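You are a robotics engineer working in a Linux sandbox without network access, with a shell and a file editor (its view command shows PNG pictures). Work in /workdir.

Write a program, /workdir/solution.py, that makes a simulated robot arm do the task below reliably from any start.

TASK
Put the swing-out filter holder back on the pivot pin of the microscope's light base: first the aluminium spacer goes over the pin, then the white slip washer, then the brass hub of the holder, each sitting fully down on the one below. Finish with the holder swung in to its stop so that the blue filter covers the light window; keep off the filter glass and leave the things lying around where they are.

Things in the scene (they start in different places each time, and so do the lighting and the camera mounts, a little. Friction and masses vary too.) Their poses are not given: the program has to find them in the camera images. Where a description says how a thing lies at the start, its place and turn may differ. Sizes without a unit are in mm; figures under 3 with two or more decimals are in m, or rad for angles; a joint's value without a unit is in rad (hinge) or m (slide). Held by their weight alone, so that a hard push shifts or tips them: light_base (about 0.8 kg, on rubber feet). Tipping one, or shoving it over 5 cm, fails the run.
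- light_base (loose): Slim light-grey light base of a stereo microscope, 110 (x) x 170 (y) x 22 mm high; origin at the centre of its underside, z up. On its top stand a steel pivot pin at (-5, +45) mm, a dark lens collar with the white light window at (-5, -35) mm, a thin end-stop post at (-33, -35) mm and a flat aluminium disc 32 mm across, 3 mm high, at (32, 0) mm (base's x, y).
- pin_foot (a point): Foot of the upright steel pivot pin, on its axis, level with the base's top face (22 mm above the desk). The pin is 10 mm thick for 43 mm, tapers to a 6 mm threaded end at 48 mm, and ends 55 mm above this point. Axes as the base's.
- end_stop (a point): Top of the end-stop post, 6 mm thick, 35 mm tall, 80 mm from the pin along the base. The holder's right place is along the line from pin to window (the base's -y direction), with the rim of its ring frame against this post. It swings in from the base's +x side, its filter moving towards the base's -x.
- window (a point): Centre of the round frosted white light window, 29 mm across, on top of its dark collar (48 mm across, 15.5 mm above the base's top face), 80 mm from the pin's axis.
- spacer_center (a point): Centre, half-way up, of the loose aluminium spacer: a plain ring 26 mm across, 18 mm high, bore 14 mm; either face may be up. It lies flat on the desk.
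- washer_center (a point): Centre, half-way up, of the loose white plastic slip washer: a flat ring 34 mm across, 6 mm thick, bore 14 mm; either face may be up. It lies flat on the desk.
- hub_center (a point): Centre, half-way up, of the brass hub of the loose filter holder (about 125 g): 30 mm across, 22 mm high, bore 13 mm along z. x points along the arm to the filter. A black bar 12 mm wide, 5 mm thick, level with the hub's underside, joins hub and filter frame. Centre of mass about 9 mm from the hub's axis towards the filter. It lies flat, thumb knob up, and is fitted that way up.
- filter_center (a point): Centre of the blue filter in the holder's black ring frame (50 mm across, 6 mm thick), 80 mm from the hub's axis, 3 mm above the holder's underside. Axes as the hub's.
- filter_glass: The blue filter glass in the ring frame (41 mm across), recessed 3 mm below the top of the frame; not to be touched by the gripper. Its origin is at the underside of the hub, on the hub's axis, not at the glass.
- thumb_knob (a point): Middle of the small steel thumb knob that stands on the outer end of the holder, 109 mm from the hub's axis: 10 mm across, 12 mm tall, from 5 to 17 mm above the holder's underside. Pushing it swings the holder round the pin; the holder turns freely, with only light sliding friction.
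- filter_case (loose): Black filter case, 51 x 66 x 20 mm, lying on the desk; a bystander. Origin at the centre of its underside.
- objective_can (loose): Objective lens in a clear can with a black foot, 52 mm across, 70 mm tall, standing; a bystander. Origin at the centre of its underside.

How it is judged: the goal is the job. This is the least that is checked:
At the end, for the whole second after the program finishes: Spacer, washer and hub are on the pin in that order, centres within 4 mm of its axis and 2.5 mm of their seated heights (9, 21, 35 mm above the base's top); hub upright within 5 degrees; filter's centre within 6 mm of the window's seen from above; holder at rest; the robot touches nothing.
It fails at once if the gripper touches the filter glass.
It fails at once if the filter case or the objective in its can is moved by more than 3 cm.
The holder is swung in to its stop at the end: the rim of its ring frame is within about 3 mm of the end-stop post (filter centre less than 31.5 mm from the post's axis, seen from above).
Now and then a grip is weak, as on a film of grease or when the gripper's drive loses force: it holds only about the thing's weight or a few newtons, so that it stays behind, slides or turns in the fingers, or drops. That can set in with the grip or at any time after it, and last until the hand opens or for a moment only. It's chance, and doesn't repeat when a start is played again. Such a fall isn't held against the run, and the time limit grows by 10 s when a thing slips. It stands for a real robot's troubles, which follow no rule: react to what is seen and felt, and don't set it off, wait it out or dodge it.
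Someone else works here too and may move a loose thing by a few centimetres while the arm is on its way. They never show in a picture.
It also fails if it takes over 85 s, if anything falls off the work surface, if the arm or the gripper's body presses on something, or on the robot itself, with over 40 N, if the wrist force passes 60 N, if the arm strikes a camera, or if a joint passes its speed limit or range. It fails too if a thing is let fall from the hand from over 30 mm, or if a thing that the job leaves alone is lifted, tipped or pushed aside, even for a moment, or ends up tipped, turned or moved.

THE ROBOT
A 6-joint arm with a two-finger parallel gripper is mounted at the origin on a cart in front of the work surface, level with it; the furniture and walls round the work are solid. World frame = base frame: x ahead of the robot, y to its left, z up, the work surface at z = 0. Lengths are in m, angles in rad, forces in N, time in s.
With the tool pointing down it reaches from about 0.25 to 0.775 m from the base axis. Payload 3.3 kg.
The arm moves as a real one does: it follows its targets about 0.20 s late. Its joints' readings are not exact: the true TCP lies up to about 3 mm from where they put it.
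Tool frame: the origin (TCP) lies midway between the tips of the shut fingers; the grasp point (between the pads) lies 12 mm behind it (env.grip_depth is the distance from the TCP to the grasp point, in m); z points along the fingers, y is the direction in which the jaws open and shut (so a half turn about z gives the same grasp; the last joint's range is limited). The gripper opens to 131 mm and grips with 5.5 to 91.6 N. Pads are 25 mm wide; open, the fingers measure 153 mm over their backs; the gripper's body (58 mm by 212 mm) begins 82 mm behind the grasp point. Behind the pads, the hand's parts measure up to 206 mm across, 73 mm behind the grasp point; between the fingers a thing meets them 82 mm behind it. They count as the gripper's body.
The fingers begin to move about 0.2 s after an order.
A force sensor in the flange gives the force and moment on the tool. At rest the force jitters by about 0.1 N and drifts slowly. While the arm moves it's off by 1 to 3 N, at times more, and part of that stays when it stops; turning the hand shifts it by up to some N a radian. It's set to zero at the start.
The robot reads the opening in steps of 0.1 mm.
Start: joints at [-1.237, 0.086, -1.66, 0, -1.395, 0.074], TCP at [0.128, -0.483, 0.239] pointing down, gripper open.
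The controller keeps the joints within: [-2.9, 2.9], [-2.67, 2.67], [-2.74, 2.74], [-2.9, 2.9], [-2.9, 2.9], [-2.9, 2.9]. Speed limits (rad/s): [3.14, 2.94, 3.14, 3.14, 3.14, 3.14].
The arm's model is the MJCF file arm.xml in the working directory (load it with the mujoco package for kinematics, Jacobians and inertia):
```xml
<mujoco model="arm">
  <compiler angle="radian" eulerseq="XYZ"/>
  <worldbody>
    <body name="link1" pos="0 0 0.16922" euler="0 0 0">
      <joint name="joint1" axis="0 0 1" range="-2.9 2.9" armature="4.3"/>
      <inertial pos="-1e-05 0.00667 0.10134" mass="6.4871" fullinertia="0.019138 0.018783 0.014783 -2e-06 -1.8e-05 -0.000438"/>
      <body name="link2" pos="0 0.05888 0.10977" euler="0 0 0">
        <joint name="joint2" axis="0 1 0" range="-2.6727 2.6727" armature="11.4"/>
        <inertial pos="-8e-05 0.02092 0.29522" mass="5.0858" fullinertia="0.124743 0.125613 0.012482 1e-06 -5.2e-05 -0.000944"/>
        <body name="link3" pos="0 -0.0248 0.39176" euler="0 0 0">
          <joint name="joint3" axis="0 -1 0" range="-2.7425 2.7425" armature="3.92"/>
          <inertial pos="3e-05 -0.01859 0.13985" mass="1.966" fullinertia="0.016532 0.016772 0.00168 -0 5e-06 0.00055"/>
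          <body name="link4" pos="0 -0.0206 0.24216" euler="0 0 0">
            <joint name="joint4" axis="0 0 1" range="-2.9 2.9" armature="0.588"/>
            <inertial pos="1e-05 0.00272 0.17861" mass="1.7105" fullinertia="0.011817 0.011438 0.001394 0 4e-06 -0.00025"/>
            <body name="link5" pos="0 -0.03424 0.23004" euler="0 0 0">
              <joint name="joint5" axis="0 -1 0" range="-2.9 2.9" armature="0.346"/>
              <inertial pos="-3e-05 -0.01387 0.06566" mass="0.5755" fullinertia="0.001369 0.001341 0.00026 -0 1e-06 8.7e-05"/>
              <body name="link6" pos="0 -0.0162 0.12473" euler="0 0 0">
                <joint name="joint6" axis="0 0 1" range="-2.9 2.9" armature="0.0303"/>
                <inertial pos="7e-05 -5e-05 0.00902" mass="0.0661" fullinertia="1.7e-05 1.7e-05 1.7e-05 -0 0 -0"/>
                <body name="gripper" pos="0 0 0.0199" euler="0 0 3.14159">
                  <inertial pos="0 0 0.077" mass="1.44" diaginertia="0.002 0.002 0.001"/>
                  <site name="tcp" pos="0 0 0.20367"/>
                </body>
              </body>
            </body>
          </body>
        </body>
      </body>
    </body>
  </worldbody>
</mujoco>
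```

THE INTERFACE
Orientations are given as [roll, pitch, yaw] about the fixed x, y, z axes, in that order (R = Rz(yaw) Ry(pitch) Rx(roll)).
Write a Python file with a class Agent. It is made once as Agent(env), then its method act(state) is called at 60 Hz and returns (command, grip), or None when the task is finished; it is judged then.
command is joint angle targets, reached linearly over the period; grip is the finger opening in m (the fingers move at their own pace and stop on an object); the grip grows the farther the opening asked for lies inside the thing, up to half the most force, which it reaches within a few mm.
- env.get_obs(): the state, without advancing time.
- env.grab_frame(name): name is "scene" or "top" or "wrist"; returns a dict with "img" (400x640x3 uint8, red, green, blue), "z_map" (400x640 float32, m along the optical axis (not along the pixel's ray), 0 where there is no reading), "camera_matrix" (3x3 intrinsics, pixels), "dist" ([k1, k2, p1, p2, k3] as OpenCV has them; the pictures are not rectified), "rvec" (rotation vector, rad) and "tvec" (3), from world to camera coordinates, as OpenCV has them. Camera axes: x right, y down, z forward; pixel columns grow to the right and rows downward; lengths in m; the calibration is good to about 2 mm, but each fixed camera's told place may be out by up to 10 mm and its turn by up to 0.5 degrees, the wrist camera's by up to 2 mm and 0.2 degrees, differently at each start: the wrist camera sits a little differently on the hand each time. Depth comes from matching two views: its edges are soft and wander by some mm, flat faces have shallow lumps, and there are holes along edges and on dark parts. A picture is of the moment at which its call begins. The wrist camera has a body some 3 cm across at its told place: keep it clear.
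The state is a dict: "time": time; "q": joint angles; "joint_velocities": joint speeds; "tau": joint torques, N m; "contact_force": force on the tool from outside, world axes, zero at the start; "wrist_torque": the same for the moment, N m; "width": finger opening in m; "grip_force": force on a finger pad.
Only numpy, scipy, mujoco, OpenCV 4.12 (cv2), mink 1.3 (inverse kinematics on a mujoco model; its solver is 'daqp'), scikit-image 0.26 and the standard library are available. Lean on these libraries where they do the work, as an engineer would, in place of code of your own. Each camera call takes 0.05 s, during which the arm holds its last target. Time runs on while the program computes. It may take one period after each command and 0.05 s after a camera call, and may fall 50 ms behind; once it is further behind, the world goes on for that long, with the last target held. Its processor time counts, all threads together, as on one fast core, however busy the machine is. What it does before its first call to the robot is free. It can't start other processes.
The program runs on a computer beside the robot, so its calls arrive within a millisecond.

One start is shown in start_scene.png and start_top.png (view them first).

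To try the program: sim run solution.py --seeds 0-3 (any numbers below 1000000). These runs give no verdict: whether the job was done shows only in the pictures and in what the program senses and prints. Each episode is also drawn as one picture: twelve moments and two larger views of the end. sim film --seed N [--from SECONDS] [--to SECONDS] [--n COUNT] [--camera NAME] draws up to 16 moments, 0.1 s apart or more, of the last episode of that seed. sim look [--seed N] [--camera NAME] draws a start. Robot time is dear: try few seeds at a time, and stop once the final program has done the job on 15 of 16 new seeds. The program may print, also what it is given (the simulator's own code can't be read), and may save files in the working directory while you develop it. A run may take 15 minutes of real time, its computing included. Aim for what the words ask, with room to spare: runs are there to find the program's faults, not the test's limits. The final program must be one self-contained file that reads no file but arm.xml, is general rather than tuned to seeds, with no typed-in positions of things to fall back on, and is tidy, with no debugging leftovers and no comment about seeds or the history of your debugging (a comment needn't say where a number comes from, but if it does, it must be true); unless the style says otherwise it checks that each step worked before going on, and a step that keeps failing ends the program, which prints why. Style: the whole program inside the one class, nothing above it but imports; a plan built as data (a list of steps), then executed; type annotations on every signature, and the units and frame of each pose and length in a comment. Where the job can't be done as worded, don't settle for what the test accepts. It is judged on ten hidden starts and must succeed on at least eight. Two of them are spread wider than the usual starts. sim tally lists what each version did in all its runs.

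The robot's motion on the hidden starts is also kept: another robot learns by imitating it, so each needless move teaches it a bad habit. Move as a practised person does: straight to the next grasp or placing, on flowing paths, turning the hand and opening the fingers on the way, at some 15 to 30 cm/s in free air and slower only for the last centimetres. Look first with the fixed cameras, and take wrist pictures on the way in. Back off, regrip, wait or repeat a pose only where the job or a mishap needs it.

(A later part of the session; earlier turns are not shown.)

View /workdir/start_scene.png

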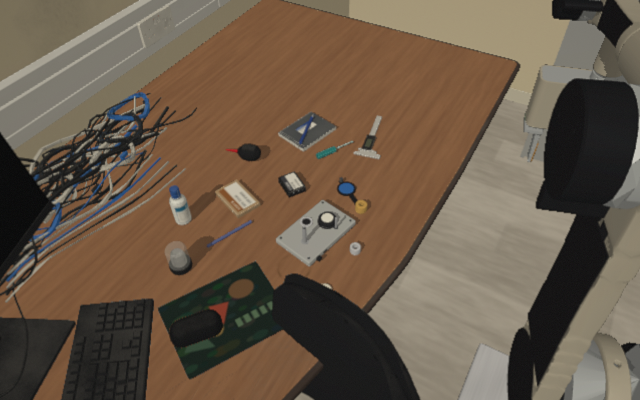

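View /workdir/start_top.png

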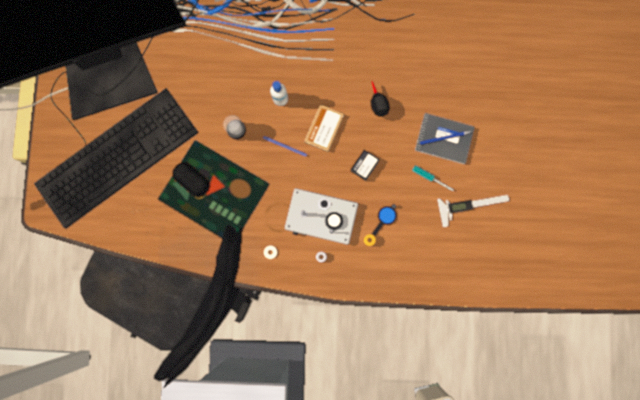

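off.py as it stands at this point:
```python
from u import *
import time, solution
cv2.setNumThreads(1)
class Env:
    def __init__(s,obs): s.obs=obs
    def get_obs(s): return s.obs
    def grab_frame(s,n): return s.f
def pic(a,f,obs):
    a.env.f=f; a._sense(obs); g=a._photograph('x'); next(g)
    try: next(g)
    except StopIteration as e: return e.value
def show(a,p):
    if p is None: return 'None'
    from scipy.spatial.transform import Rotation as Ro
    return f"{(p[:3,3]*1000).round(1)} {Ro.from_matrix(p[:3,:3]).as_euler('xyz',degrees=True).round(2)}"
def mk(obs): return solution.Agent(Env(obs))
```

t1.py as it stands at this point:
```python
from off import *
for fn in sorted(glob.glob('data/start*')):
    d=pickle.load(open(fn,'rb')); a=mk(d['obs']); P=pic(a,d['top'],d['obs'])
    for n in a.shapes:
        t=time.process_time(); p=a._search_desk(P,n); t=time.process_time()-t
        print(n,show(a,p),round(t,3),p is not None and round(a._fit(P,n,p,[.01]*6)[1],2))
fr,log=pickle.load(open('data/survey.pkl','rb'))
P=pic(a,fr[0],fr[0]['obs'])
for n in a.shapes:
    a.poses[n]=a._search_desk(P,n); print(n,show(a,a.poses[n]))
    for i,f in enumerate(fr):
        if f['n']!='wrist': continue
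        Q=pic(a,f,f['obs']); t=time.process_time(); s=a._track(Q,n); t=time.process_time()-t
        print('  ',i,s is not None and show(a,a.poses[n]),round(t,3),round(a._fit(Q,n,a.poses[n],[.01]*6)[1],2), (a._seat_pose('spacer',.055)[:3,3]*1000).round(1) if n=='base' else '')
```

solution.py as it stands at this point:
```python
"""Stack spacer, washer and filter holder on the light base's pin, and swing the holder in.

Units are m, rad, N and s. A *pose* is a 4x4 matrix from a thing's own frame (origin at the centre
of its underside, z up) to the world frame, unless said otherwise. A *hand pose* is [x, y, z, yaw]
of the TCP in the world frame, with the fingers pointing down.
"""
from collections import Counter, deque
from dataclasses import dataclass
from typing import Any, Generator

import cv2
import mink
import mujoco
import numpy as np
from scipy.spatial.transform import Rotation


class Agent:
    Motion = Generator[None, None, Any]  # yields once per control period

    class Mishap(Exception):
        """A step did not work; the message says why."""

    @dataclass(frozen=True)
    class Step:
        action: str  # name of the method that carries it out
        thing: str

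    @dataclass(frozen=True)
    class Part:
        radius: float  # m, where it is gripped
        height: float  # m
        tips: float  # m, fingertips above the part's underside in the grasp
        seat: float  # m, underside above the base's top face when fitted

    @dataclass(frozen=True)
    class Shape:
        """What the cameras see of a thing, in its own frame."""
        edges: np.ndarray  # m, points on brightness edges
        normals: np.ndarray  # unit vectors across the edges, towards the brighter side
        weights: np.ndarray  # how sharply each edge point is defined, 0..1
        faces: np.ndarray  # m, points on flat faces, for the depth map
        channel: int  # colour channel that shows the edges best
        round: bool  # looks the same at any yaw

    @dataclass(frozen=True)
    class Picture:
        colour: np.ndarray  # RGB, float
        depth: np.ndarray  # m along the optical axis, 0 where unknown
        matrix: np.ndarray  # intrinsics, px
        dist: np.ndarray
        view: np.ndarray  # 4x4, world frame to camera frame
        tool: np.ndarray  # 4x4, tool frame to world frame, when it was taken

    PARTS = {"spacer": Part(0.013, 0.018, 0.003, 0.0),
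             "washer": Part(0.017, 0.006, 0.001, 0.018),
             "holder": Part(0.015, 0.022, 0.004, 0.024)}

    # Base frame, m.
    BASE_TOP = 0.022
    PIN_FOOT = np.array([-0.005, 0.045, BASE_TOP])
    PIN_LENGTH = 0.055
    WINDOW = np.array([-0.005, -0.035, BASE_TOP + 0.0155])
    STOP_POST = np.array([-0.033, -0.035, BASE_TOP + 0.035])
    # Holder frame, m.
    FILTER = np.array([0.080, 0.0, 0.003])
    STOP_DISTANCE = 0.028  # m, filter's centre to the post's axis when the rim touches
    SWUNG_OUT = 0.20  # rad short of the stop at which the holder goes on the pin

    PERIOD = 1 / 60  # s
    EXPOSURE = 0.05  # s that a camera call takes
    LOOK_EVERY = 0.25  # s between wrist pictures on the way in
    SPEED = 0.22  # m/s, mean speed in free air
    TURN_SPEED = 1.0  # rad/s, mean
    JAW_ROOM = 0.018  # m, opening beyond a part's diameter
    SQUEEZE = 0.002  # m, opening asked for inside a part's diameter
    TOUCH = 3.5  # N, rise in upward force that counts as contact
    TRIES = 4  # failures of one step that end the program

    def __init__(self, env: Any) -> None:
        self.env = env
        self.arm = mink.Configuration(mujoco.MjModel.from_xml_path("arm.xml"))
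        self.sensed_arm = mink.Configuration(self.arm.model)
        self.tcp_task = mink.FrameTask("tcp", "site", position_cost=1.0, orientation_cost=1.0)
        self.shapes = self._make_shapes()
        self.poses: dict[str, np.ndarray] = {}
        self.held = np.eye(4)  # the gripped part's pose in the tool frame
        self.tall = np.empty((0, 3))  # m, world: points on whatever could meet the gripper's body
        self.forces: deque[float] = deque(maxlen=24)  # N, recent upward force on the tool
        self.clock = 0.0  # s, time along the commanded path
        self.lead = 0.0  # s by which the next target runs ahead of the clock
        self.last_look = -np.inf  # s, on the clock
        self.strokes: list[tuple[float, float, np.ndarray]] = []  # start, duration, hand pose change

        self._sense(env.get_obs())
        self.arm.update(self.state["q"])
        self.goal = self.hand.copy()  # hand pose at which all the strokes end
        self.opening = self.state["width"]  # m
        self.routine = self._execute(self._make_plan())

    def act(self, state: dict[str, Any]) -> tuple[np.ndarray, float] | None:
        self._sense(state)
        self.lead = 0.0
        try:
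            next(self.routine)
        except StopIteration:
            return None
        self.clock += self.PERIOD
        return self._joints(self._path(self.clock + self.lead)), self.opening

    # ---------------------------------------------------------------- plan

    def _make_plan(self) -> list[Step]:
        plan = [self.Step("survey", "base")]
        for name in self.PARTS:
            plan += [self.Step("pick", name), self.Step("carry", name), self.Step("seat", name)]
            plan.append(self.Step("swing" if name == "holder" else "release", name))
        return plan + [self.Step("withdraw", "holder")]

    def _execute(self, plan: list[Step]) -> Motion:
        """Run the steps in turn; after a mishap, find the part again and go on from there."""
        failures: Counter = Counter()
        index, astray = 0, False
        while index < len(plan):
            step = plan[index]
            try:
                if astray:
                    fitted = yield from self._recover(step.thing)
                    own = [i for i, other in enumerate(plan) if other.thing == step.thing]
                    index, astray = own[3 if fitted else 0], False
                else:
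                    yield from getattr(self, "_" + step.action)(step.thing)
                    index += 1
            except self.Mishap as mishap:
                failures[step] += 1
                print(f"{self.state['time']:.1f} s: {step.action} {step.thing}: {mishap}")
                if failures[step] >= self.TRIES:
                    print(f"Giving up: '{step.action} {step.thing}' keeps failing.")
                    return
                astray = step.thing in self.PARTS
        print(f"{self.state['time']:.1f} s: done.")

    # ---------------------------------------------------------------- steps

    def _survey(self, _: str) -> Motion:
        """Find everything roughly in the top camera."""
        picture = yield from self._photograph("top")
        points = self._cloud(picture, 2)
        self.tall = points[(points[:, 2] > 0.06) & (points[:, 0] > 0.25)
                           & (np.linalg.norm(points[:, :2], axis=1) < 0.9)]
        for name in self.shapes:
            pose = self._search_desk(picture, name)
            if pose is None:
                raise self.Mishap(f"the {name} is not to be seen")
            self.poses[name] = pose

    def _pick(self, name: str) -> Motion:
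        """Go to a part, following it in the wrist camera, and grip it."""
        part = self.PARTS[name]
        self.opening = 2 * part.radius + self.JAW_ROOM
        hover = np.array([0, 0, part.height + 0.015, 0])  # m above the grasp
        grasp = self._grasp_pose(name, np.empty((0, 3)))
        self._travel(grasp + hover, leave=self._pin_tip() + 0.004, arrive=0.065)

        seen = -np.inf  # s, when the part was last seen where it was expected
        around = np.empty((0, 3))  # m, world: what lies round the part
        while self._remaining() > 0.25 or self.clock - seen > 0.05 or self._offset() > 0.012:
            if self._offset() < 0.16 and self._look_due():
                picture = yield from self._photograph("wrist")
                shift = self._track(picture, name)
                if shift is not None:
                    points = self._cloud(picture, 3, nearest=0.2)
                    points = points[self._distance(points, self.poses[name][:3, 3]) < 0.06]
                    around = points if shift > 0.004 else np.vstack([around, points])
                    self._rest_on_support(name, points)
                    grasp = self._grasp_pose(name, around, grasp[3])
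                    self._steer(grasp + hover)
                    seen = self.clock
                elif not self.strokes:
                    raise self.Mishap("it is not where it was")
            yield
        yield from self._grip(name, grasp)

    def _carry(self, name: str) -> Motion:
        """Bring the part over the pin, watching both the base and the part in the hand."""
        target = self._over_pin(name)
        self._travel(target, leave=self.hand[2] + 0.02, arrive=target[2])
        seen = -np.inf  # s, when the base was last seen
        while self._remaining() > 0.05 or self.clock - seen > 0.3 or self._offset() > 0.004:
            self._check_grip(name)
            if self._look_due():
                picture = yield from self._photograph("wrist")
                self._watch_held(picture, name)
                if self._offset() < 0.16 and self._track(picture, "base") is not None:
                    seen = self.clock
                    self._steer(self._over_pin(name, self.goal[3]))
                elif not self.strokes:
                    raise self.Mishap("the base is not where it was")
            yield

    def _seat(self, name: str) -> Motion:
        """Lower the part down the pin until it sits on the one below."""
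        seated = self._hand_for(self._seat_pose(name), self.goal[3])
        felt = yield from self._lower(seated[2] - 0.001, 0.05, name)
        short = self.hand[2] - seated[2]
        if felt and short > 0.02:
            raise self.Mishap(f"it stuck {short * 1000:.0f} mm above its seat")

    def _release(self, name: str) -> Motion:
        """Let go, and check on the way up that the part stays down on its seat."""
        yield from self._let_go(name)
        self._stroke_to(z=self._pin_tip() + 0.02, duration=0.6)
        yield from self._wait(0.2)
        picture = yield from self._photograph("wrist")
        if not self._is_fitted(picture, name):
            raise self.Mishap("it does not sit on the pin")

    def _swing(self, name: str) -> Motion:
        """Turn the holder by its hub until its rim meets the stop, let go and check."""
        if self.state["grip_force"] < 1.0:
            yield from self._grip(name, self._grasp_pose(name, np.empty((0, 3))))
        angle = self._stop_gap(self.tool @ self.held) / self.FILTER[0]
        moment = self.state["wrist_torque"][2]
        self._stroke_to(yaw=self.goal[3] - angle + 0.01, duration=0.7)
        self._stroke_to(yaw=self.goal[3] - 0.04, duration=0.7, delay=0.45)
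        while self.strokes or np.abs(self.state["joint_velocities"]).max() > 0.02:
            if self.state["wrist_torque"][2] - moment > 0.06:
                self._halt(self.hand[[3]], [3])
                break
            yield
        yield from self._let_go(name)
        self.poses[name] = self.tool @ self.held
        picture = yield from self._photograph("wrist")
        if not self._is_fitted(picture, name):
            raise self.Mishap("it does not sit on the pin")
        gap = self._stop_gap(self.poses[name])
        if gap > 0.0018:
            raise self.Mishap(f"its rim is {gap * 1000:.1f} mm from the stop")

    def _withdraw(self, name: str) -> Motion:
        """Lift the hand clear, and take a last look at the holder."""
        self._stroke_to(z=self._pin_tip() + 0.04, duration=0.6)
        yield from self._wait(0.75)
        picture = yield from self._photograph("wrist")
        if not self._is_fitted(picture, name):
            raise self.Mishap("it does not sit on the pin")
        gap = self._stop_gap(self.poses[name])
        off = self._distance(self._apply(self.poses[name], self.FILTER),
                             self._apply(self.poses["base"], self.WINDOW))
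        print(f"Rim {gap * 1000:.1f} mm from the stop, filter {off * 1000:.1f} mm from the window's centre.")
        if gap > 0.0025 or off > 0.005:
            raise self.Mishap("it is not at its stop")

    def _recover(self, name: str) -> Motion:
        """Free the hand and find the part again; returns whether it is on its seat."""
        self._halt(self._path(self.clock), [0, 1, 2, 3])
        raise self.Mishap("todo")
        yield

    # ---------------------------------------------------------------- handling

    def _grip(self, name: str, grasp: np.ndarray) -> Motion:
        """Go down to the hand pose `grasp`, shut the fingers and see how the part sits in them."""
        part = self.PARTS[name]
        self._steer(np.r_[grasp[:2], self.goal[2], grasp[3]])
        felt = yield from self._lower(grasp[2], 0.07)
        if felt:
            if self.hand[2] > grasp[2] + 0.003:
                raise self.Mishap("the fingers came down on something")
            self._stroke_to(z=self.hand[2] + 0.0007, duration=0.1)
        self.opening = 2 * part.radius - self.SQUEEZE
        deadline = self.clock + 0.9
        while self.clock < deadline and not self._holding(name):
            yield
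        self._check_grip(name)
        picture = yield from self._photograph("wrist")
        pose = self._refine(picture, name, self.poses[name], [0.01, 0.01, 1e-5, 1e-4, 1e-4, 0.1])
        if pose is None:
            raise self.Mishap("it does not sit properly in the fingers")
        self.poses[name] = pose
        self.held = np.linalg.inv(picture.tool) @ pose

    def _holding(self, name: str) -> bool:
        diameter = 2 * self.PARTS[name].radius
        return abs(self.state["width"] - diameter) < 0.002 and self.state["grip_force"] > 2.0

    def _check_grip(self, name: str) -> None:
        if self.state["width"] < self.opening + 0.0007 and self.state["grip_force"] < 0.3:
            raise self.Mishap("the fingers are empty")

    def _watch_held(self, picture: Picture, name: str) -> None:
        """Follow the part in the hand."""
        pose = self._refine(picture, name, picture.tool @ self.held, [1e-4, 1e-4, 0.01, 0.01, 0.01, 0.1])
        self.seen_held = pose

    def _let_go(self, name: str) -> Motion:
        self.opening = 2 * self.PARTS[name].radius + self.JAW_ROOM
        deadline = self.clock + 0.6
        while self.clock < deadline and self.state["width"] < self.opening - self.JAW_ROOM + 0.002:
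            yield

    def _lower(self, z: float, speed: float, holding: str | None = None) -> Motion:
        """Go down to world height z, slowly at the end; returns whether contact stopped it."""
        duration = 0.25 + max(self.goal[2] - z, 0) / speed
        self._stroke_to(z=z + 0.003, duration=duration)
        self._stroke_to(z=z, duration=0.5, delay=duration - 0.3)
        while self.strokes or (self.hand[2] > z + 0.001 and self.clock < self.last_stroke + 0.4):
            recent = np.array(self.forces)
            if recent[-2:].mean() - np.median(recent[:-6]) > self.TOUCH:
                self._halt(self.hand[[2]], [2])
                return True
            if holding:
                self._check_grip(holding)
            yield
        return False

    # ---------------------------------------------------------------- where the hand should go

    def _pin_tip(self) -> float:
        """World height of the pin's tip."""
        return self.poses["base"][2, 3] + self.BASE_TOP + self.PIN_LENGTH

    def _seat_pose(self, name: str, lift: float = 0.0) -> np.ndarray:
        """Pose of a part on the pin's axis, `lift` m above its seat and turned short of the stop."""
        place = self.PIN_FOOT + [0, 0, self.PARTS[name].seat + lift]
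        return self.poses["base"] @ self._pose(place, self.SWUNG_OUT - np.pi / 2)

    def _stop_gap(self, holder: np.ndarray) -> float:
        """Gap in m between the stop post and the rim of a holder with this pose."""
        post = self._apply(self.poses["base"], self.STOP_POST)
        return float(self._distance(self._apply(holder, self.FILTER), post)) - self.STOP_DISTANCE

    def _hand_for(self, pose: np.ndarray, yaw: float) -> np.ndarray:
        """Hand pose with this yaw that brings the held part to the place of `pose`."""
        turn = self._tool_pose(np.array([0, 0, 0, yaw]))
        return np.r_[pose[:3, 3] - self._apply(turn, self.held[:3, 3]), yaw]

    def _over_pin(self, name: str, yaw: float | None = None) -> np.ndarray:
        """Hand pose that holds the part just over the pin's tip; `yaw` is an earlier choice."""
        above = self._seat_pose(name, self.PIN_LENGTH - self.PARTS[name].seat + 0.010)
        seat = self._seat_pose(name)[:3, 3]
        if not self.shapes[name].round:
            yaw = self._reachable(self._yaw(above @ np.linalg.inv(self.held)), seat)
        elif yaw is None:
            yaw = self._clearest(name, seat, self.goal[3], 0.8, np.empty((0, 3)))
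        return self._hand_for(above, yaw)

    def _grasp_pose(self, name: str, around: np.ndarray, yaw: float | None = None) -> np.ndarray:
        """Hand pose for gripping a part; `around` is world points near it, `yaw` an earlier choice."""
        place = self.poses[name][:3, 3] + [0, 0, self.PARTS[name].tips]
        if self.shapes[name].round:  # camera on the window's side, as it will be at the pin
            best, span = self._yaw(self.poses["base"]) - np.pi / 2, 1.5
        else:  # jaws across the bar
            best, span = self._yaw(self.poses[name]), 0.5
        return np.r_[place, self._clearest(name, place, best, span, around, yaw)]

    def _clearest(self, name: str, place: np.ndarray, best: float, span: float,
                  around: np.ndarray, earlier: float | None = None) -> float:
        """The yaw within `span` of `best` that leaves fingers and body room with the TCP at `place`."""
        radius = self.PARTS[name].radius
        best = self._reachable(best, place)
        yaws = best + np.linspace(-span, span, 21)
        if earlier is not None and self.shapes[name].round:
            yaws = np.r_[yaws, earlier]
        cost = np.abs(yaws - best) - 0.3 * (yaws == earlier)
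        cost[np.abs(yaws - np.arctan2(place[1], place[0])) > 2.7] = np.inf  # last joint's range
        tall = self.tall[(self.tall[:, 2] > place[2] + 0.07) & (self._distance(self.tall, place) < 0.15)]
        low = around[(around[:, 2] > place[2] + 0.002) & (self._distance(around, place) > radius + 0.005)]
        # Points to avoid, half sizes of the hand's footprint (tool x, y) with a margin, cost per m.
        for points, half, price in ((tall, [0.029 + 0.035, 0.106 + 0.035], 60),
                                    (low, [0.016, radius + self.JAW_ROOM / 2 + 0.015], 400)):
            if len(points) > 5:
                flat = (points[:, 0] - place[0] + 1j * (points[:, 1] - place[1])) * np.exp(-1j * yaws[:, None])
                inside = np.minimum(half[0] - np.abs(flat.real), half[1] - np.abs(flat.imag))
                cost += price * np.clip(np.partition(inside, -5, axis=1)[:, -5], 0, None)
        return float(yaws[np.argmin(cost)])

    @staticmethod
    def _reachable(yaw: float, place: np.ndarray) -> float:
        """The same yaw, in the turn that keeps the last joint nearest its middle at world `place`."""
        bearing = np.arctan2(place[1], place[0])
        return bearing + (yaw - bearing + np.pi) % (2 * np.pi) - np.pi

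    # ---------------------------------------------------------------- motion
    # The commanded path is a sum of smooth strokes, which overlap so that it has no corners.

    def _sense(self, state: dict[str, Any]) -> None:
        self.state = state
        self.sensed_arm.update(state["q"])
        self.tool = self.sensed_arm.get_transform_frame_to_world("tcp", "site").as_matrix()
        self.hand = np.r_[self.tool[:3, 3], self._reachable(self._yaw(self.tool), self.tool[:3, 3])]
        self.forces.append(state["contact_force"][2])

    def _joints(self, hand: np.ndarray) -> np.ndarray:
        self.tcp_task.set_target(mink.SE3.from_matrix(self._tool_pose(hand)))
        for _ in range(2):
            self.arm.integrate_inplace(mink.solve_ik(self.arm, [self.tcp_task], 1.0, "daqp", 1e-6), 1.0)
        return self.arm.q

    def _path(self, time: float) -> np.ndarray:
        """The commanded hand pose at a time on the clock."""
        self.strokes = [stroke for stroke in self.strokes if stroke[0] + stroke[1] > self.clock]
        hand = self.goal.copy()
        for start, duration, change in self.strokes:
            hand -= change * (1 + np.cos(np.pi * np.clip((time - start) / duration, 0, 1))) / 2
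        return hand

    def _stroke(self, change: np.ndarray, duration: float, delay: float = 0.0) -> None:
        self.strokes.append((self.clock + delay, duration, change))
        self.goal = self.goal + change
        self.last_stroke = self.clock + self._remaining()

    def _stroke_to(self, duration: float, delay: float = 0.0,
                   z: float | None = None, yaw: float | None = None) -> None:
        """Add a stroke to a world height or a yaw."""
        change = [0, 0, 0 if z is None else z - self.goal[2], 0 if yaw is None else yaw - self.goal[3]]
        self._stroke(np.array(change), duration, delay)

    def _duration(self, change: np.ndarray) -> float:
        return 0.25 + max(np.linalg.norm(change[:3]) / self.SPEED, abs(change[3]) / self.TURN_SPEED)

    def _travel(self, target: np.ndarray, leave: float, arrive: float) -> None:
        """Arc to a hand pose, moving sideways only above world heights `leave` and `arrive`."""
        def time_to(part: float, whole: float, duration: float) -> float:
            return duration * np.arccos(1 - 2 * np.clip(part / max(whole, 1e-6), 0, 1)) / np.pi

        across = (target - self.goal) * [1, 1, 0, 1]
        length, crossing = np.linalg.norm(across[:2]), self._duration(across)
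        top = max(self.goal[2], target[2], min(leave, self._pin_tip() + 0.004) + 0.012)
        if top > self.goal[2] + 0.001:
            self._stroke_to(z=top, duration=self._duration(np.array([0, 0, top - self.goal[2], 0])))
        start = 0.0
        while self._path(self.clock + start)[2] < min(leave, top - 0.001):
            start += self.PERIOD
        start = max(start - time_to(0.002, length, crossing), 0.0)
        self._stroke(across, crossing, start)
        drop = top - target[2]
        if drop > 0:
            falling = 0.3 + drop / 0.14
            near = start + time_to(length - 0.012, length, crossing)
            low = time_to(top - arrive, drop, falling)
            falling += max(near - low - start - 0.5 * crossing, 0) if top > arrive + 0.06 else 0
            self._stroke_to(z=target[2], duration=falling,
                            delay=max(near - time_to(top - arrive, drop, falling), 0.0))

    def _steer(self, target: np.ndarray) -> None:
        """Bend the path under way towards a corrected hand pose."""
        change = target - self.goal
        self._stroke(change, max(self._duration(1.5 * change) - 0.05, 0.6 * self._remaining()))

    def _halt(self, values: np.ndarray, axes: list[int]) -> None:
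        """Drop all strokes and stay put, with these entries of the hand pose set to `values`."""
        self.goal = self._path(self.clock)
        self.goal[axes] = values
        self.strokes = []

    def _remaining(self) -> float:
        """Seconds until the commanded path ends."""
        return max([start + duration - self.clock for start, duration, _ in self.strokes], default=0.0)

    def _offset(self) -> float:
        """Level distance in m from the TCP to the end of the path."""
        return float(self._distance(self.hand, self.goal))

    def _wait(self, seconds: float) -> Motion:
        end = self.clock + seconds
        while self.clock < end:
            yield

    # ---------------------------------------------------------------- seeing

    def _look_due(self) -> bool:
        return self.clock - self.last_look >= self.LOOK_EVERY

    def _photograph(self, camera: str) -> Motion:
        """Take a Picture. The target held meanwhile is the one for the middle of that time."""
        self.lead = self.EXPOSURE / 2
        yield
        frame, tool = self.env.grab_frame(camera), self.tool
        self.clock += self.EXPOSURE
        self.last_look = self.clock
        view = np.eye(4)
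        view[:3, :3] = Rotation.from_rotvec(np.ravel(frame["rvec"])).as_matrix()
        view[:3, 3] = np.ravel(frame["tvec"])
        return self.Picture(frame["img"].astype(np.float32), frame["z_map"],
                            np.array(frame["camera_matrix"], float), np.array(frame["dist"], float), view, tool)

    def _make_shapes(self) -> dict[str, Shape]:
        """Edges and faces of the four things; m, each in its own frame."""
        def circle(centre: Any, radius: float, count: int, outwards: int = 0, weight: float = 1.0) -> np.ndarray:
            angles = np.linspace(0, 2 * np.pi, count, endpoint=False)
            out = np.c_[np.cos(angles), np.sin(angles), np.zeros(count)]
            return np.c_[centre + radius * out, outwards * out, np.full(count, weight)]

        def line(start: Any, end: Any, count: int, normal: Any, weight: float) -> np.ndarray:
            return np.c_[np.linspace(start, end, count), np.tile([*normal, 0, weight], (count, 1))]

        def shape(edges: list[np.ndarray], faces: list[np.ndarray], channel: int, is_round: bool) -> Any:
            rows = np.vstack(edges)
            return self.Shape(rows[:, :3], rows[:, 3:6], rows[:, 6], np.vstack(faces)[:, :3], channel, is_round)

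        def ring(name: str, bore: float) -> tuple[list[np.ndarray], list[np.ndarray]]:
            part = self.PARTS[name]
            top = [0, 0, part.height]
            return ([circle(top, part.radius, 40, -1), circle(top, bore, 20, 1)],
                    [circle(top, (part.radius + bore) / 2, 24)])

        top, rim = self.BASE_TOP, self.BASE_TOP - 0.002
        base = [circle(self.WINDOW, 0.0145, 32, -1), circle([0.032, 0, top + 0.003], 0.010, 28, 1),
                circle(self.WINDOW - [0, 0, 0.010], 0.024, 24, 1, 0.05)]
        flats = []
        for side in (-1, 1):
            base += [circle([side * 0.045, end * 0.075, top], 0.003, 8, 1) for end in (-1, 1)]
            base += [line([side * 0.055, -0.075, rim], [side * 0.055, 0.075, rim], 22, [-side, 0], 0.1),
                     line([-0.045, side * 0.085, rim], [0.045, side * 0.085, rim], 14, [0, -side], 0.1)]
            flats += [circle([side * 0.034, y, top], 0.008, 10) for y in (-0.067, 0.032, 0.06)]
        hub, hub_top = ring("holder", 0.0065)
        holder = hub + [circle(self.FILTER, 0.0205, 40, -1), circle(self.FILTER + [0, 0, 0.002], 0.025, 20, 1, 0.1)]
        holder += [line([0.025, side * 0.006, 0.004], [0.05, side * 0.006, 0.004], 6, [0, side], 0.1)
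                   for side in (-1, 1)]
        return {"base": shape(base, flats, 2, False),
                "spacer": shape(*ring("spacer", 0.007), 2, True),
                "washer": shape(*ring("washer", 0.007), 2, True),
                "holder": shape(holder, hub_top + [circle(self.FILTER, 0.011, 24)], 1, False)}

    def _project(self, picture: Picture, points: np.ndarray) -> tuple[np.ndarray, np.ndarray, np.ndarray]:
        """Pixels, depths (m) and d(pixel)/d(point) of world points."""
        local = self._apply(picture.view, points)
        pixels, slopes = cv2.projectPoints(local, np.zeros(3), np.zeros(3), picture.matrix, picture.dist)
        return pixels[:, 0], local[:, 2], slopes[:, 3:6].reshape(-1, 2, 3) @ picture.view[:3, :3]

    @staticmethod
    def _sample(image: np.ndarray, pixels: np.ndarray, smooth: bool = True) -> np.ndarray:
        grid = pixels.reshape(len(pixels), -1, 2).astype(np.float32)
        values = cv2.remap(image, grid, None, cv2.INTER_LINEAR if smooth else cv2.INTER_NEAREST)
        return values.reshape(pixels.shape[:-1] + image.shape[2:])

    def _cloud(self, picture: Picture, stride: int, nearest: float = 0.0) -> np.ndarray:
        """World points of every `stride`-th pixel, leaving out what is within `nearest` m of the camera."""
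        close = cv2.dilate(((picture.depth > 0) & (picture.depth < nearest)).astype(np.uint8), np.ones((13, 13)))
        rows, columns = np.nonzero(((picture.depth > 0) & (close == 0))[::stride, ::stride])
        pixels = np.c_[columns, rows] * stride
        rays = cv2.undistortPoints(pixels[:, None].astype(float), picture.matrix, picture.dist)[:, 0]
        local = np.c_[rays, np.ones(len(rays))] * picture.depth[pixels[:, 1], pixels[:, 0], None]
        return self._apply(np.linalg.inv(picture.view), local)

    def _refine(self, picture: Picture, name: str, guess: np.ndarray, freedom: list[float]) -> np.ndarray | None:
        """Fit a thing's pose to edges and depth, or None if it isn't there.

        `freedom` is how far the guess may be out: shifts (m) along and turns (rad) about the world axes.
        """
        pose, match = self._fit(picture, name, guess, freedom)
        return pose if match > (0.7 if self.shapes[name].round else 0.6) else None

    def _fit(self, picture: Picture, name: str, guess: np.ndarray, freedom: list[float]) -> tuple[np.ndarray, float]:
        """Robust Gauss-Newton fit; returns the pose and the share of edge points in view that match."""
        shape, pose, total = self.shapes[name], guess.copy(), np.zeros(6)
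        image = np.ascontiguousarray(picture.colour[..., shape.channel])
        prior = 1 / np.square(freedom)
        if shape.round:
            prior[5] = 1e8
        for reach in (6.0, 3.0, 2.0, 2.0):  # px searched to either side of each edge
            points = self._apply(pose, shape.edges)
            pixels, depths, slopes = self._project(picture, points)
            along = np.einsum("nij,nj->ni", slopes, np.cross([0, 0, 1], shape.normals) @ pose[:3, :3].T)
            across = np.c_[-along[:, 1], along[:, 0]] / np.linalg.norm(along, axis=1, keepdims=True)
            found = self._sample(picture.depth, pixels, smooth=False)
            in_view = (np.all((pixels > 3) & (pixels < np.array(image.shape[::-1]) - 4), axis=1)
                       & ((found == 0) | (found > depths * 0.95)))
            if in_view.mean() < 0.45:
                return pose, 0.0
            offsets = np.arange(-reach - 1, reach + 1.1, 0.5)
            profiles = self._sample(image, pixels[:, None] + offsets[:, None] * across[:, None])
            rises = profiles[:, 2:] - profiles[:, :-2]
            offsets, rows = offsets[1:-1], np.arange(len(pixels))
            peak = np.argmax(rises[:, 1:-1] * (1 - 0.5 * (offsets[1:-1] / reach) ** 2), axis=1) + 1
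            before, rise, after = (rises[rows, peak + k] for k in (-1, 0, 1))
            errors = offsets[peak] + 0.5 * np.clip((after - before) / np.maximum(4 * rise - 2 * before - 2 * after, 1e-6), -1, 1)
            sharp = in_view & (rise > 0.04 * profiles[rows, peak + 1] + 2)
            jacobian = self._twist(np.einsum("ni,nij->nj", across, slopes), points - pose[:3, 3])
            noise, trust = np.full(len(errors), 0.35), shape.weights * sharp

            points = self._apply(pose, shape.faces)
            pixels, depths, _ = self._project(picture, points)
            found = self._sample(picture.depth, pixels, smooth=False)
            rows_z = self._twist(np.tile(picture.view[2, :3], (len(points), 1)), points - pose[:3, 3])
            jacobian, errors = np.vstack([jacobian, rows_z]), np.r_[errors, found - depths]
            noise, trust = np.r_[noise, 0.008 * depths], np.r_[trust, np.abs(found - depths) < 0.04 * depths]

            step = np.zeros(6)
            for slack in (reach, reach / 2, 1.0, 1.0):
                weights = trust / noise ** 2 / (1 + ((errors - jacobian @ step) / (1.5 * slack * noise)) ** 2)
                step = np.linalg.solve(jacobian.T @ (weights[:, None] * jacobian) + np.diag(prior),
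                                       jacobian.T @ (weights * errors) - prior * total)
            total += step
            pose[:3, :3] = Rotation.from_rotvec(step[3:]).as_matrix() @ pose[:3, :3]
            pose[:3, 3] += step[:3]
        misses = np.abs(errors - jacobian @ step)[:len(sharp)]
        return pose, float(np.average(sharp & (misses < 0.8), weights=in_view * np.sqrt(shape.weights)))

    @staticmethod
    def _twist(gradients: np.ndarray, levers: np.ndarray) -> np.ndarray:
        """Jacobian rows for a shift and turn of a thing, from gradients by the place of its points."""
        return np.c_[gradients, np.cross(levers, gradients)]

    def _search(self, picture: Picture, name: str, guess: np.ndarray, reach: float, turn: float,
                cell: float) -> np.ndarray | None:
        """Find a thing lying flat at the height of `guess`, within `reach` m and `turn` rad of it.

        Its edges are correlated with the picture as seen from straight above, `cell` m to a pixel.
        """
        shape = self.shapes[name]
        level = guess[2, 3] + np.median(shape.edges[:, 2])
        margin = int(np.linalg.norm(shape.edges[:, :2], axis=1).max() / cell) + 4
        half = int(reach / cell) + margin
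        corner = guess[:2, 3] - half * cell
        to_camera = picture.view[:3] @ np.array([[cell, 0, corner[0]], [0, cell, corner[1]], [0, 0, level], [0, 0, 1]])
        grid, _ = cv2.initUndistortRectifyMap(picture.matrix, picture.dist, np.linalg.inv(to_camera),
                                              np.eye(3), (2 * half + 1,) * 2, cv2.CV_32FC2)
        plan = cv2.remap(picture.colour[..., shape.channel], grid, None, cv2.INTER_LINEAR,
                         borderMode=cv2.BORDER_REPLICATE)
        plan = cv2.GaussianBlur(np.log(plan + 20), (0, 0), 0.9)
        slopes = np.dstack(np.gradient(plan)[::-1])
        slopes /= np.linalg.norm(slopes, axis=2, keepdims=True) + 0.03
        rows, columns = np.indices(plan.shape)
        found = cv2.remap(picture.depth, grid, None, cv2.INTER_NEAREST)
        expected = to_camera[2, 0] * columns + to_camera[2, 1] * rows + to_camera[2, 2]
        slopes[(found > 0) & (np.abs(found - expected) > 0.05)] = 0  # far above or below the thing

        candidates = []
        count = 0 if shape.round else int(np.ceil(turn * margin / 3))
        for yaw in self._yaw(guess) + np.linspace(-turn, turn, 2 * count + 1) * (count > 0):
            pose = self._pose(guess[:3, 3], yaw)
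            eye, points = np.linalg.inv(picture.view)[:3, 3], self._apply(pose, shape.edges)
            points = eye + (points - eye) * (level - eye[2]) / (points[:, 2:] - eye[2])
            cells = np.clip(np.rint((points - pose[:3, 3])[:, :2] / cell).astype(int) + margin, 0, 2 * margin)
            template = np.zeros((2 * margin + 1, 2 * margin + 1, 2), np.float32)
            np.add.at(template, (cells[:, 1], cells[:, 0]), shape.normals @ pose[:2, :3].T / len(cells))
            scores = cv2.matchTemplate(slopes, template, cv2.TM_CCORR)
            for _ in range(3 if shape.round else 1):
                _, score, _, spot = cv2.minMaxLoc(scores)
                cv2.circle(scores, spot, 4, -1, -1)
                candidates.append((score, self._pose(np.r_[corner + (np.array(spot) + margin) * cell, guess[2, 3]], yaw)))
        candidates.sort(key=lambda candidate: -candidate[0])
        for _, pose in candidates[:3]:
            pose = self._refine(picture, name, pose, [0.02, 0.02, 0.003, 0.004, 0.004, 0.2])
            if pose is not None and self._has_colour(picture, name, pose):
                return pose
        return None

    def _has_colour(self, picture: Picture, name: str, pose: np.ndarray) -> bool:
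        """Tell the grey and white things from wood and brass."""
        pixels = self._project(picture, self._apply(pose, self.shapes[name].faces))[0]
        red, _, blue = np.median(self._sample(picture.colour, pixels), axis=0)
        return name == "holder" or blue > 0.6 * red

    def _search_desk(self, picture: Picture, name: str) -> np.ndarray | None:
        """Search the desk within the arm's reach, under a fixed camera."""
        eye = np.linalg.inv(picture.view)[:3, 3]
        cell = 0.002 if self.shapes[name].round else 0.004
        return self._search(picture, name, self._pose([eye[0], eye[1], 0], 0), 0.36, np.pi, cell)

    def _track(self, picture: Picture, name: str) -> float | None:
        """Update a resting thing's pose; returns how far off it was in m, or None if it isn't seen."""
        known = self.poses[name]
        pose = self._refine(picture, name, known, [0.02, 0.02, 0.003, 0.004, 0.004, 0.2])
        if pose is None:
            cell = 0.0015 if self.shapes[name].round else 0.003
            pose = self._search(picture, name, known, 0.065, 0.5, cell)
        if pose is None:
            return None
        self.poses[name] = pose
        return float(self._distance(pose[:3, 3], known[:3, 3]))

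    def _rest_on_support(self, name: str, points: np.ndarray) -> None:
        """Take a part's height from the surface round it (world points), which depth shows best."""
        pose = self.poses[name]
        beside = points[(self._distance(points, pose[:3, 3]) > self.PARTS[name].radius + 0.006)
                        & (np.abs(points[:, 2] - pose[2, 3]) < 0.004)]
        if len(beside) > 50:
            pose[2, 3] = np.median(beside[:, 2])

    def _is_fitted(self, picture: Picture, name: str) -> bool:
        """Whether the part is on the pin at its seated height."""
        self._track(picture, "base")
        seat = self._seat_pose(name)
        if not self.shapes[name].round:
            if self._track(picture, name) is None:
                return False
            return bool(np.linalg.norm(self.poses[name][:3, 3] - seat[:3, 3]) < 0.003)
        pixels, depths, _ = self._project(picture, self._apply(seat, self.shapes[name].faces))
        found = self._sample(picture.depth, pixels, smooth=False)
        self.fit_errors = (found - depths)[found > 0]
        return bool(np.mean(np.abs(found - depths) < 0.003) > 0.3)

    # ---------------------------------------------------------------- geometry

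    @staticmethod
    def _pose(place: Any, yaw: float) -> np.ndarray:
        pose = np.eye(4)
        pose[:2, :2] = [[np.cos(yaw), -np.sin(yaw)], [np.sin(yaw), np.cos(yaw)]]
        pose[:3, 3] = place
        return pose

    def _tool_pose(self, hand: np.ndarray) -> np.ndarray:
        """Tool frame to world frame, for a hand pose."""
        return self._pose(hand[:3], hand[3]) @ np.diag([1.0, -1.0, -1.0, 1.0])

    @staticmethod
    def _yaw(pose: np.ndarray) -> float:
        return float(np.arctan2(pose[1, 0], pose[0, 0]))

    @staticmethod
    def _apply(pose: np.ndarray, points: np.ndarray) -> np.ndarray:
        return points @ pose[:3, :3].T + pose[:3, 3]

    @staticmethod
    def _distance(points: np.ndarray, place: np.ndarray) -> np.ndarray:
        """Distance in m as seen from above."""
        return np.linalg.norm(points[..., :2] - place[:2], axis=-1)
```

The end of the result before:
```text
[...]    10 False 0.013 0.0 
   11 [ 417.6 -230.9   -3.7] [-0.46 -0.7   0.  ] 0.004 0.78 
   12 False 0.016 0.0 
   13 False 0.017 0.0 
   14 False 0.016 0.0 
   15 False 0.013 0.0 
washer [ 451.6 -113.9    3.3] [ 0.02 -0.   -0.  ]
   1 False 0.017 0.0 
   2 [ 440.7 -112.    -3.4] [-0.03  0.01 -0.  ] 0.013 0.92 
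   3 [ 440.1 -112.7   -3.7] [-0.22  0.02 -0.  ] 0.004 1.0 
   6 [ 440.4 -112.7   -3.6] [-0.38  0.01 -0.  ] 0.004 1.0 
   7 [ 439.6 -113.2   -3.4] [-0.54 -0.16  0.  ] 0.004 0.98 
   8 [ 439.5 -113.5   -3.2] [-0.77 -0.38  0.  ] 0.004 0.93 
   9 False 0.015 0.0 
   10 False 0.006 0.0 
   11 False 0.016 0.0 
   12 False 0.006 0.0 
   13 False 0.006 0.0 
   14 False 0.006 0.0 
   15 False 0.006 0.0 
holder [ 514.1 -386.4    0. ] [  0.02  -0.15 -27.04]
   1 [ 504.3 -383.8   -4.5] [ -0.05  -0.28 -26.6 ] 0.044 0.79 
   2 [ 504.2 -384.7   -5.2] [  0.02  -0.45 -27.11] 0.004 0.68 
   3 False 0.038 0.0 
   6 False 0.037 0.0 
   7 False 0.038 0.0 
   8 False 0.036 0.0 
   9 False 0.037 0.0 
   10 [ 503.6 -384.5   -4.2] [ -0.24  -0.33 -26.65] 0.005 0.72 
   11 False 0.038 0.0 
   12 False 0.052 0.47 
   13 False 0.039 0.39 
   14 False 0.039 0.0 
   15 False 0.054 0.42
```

```bash
cd /workdir; python3 - <<'E'
s=open('solution.py').read()
s=s.replace("""        candidates = []
        count""","""        size = cv2.getOptimalDFTSize(len(slopes))
        spectrum = cv2.dft(np.pad(slopes, [(0, size - len(slopes))] * 2 + [(0, 0)]))
        eye, candidates = np.linalg.inv(picture.view)[:3, 3], []
        count""")
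s=s.replace("""            eye, points = np.linalg.inv(picture.view)[:3, 3], self._apply(pose, shape.edges)
""","""            points = self._apply(pose, shape.edges)
""")
s=s.replace("np.zeros((2 * margin + 1, 2 * margin + 1, 2), np.float32)","np.zeros_like(spectrum)")
s=s.replace("""            scores = cv2.matchTemplate(slopes, template, cv2.TM_CCORR)
""","""            product = cv2.mulSpectrums(spectrum, cv2.dft(template, nonzeroRows=2 * margin + 1), 0, conjB=True)
            scores = cv2.idft(product)[:len(slopes) - 2 * margin, :len(slopes) - 2 * margin, 0].copy()
""")
s=s.replace("""        known = self.poses[name]
""","""        known = self._pose(self.poses[name][:3, 3], self._yaw(self.poses[name]))
""")
open('solution.py','w').write(s)
open('sol_dbg.py','w').write(s.replace("        misses = np.abs","        self.dbg=(errors - jacobian @ step,sharp)\n        misses = np.abs"))
E
OMP_NUM_THREADS=1 python3 t1.py | sed -n '1,8p;33,48p'
cat > t2.py <<'E'
from off import *
import sol_dbg
fr,log=pickle.load(open('data/survey.pkl','rb'))
a=sol_dbg.Agent(Env(fr[0]['obs'])); P=pic(a,fr[0],fr[0]['obs'])
np.set_printoptions(precision=1)
for n,ids in (('holder',(1,10)),('base',(8,)),('spacer',(11,))):
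  a.poses[n]=a._search_desk(P,n)
  for i in ids:
    Q=pic(a,fr[i],fr[i]['obs']); a._track(Q,n); a._track(Q,n); e,s=a.dbg; N=len(s)
    print(n,show(a,a.poses[n]),'\n',np.where(s,e[:N],np.nan),'\n',e[N:]*1000)
E
python3 t2.py
```

```text
base [ 632.7 -187.6    7.7] [  0.03  -0.01 -14.16] 0.082 0.94
spacer [ 411.5 -222.3   -1. ] [0. 0. 0.] 0.017 0.93
washer [ 451.6 -113.8    2.4] [ 0.02 -0.   -0.  ] 0.019 0.97
holder [ 514.1 -386.5   -0.1] [  0.02  -0.16 -27.06] 0.114 0.96
base [ 574.7 -249.3    0.2] [-0.06  0.02  3.08] 0.096 0.86
spacer [ 480.7 -314.6   -7.3] [-0.  0.  0.] 0.018 1.0
washer [ 452.2 -131.3   -0.4] [0.01 0.   0.  ] 0.017 0.83
holder [ 462.3 -401.5   -0.2] [  0.    -0.07 -80.59] 0.103 0.95
base [ 632.8 -187.6    6.7] [  0.06  -0.01 -14.16]
   1 [ 623.  -185.3   -2.5] [  0.26   0.02 -14.05] 0.015 0.87 [ 629.  -140.7   74.7]
   2 [ 622.5 -185.7   -2.7] [  0.24   0.   -13.97] 0.003 0.88 [ 628.5 -141.2   74.5]
   3 [ 622.  -186.2   -2.6] [  0.16   0.05 -13.97] 0.004 0.87 [ 628.  -141.6   74.5]
   6 [ 622.6 -186.1   -2.9] [  0.13   0.06 -14.08] 0.004 0.88 [ 628.8 -141.4   74.2]
   7 [ 621.8 -186.7   -2.3] [  0.1   -0.02 -13.99] 0.004 0.91 [ 627.8 -142.    74.8]
   8 [ 621.9 -187.    -2.2] [  0.1    0.02 -14.02] 0.003 0.88 [ 628.  -142.3   74.9]
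   9 [ 621.8 -187.7   -2.2] [  0.08  -0.05 -14.07] 0.003 0.8 [ 627.7 -142.9   74.8]
   10 False 0.011 0.0 [ 627.7 -142.9   74.8]
   11 False 0.011 0.0 [ 627.7 -142.9   74.8]
   12 False 0.02 0.0 [ 627.7 -142.9   74.8]
   13 False 0.01 0.0 [ 627.7 -142.9   74.8]
   14 False 0.01 0.0 [ 627.7 -142.9   74.8]
   15 False 0.018 0.0 [ 627.7 -142.9   74.8]
spacer [ 411.5 -222.4   -0.9] [0. 0. 0.]
   1 [ 402.2 -218.9   -7.2] [-0.12  0.04 -0.  ] 0.003 1.0 
holder [ 504.3 -383.8   -4.6] [ -0.1  -0.3 -26.6] 
 [ 0.6  0.6  0.9  0.5  1.   0.5  0.7  0.5  0.1  0.5  0.4  0.4  0.5  0.5  0.4  0.3  0.2  0.3  0.6  0.6  0.5  0.5  0.5  0.1  0.4  0.2  0.1  0.3  0.2
  0.1  0.3  0.4  0.2  0.6  0.7  1.   1.   0.7  0.5  0.7  0.  -0.1 -0.2 -0.2 -0.1 -0.3  0.1  0.3  0.3  0.3  0.3  0.1  0.  -0.4 -0.4 -0.  -0.1  0.
 -0.1 -0.1  0.1  0.3 -0.   0.  -0.3 -0.  -0.1 -0.1 -0.2  0.1  0.1  0.4  0.6  1.   0.9  1.   1.3  1.5  1.4  1.8  1.4  1.5  1.3  1.1  1.5  0.6  0.8
  0.4  0.1 -0.2  0.1 -0.1  0.1  0.   0.1  0.3  0.1  0.4  0.1  0.1 -1.1 -0.6 -1.  -1.  -1.4 -1.1 -0.9  0.6  1.2  1.8 -2.5  2.   2.   1.2  1.5  1.
  nan  nan -0.7 -0.7  1.5  1.   1.   0.6  1.1  0.3 -0.4 -0.4 -0.5 -0.5 -0.3 -0.5] 
 [ 2.2 -0.3 -1.6  0.5  0.7 -0.6  0.3 -1.  -0.3 -0.  -0.  -1.8 -0.3 -1.8 -0.3  1.2  1.1 -1.7 -0.7 -1.6 -1.1 -0.1 -0.4  0.6 -0.8  0.8  0.3 -2.6 -1.
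 -2.9 -1.7 -1.7 -2.5 -2.3 -1.2 -1.7 -0.6 -1.6 -0.1 -1.2 -0.6 -0.9  0.9  0.4 -0.1  0.9 -1.7 -1.4]
holder [ 503.6 -384.5   -3.9] [ -0.2  -0.1 -26.6] 
 [ 1.   1.5  1.5  1.1  1.5  1.7  1.4  1.2  1.1  1.   1.3  0.7  0.5  0.6  0.5  0.6  0.6  0.6  0.7  0.9  0.4  0.6  0.5  0.5  0.4  0.4  0.3  0.5  0.4
  0.5  0.6  0.5  1.   0.6  0.3  1.1  1.   0.5  0.8  1.1  0.1  0.3 -0.3  0.2  0.1  0.3  0.3  0.4  0.4  0.6  0.8  1.   0.6  0.8  0.7  0.2  0.3  0.3
 -0.  -0.2  0.2  0.5  0.   0.1  0.1  0.1  0.   0.2  0.3 -0.   0.6  0.3  0.5  0.5  0.9  1.   1.1  1.   0.9  1.1  0.8  1.4  1.5  1.5  1.   0.8  1.
  0.7  0.7  0.5  0.6  0.2  0.2  0.4  0.1  0.1  0.   0.4  0.2  0.6 -0.8 -0.6 -0.8 -0.9 -1.  -1.  -0.6 -0.1  0.1  0.8  nan  1.5  1.3  1.   0.6  0.6
 -0.2 -0.3 -0.6 -0.5  0.9  0.6  0.6  0.8  0.8  0.8  0.  -0.  -0.1 -0.  -0.  -0.3] 
 [  -1.1   -0.7    0.9   -0.5   -0.7   -0.1   -0.1   -2.2   -0.5   -0.9   -0.4   -1.5   -2.    -0.7   -1.5    0.    -0.5    0.5   -0.8   -1.4   -2.1
   -0.8    1.2   -0.7   -2.8   -0.2   -1.3   -1.7 -280.1   -0.5   -1.9   -1.7   -1.1   -1.9   -2.8   -1.8   -1.7   -2.    -0.6   -0.6   -1.5   -1.1
   -1.8   -3.4   -2.4   -1.3   -2.1   -0.5]
base [ 621.9 -187.    -2.2] [  0.1   0.  -14. ] 
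 [-0.4 -0.3 -0.1 -0.  -0.1 -0.2 -0.1 -0.4 -0.4 -0.  -0.1 -0.1 -0.2 -0.3 -0.   0.  -0.1 -0.1 -0.3 -0.3 -0.4 -0.1 -0.2 -0.  -0.4 -0.  -0.1 -0.1 -0.2
 -0.2 -0.2 -0.1  0.6  0.5  0.1  0.5  0.3  0.5  0.4  0.4  0.5  0.5  0.4  0.2  0.3  0.4  0.5  0.4  0.6  0.4  0.6  0.6  0.2  0.9  0.4  0.5  0.3  0.3
  0.5  0.5 -0.1 -0.5 -0.5 -0.5 -0.8 -1.2 -1.1 -0.9 -0.9 -0.7 -0.3 -0.2 -1.3  0.4  1.   0.  -0.1 -0.1 -0.1 -1.  -0.7 -0.9 -1.3 -0.9  0.  -0.3  0.1
 -0.2  0.2  0.2  0.4 -0.1  0.1  0.1  0.4  0.   0.1 -0.2 -0.2 -0.1  0.   0.6  1.   0.5  0.5  0.8  0.6  0.5  1.   0.6  0.5  0.7  0.2  0.9  0.9  0.6
  0.3  0.3  0.5  0.6  0.6  0.6  0.4  0.1  0.4  0.1  0.3  0.3  0.5  0.2  0.5  0.4  0.5  0.2  0.4  0.1  0.5  0.3  0.1  0.   0.3  0.5  0.   0.3  0.4
  0.3  0.4  0.2  0.3  0.6  0.5 -0.   1.3  1.   1.4  1.1  1.5  1.1  1.4  1.1  1.4  1.5  1.3  1.5  1.2  1.5  1.6  1.4  1.1  1.4  1.6  1.3  1.1  1.1
  1.   1.   0.8  1.   0.9  1.   nan  nan  nan  nan  nan  nan  0.9  0.9] 
 [ 0.9 -0.1  0.4 -0.3  0.4  0.5  0.4 -0.3  0.5  0.9 -0.2  1.1  0.6  1.2  0.3  1.9  1.8  1.4  1.1  0.3  0.7  0.9  0.6  0.2  0.6  0.3 -0.4  0.1 -0.7
  1.5 -0.1 -0.4 -0.8  1.5  0.8  1.   2.2  0.7  1.5  0.8  0.7  0.1  0.6  1.9  1.  -0.6  0.5  1.3  1.   1.1  0.7  1.5  0.8  1.2  0.2  0.8  2.5  1.2
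  1.3  1.3]
spacer [ 411.5 -222.4   -0.9] [0. 0. 0.] 
 [ nan  nan  nan  nan  nan  nan  nan  nan  nan  nan  nan  nan  nan  nan  nan  nan  nan  nan  nan  nan  nan  nan  nan  0.   2.2 -0.6  nan -1.2 -0.1
  0.6  0.6  0.3 -0.8 -2.5  nan  nan  nan  nan  nan  nan  nan  nan  nan  nan  nan  nan  nan  nan  nan  nan  nan  nan  nan  nan  nan  nan  nan  nan
  nan  nan] 
 [20.8 20.6 20.3 20.8 19.7 20.1 20.6 21.7 20.5 19.3 20.2 20.8 19.  19.5 20.7 20.  20.  20.1 20.3 19.7 19.8 19.6 20.6 19.9]
```

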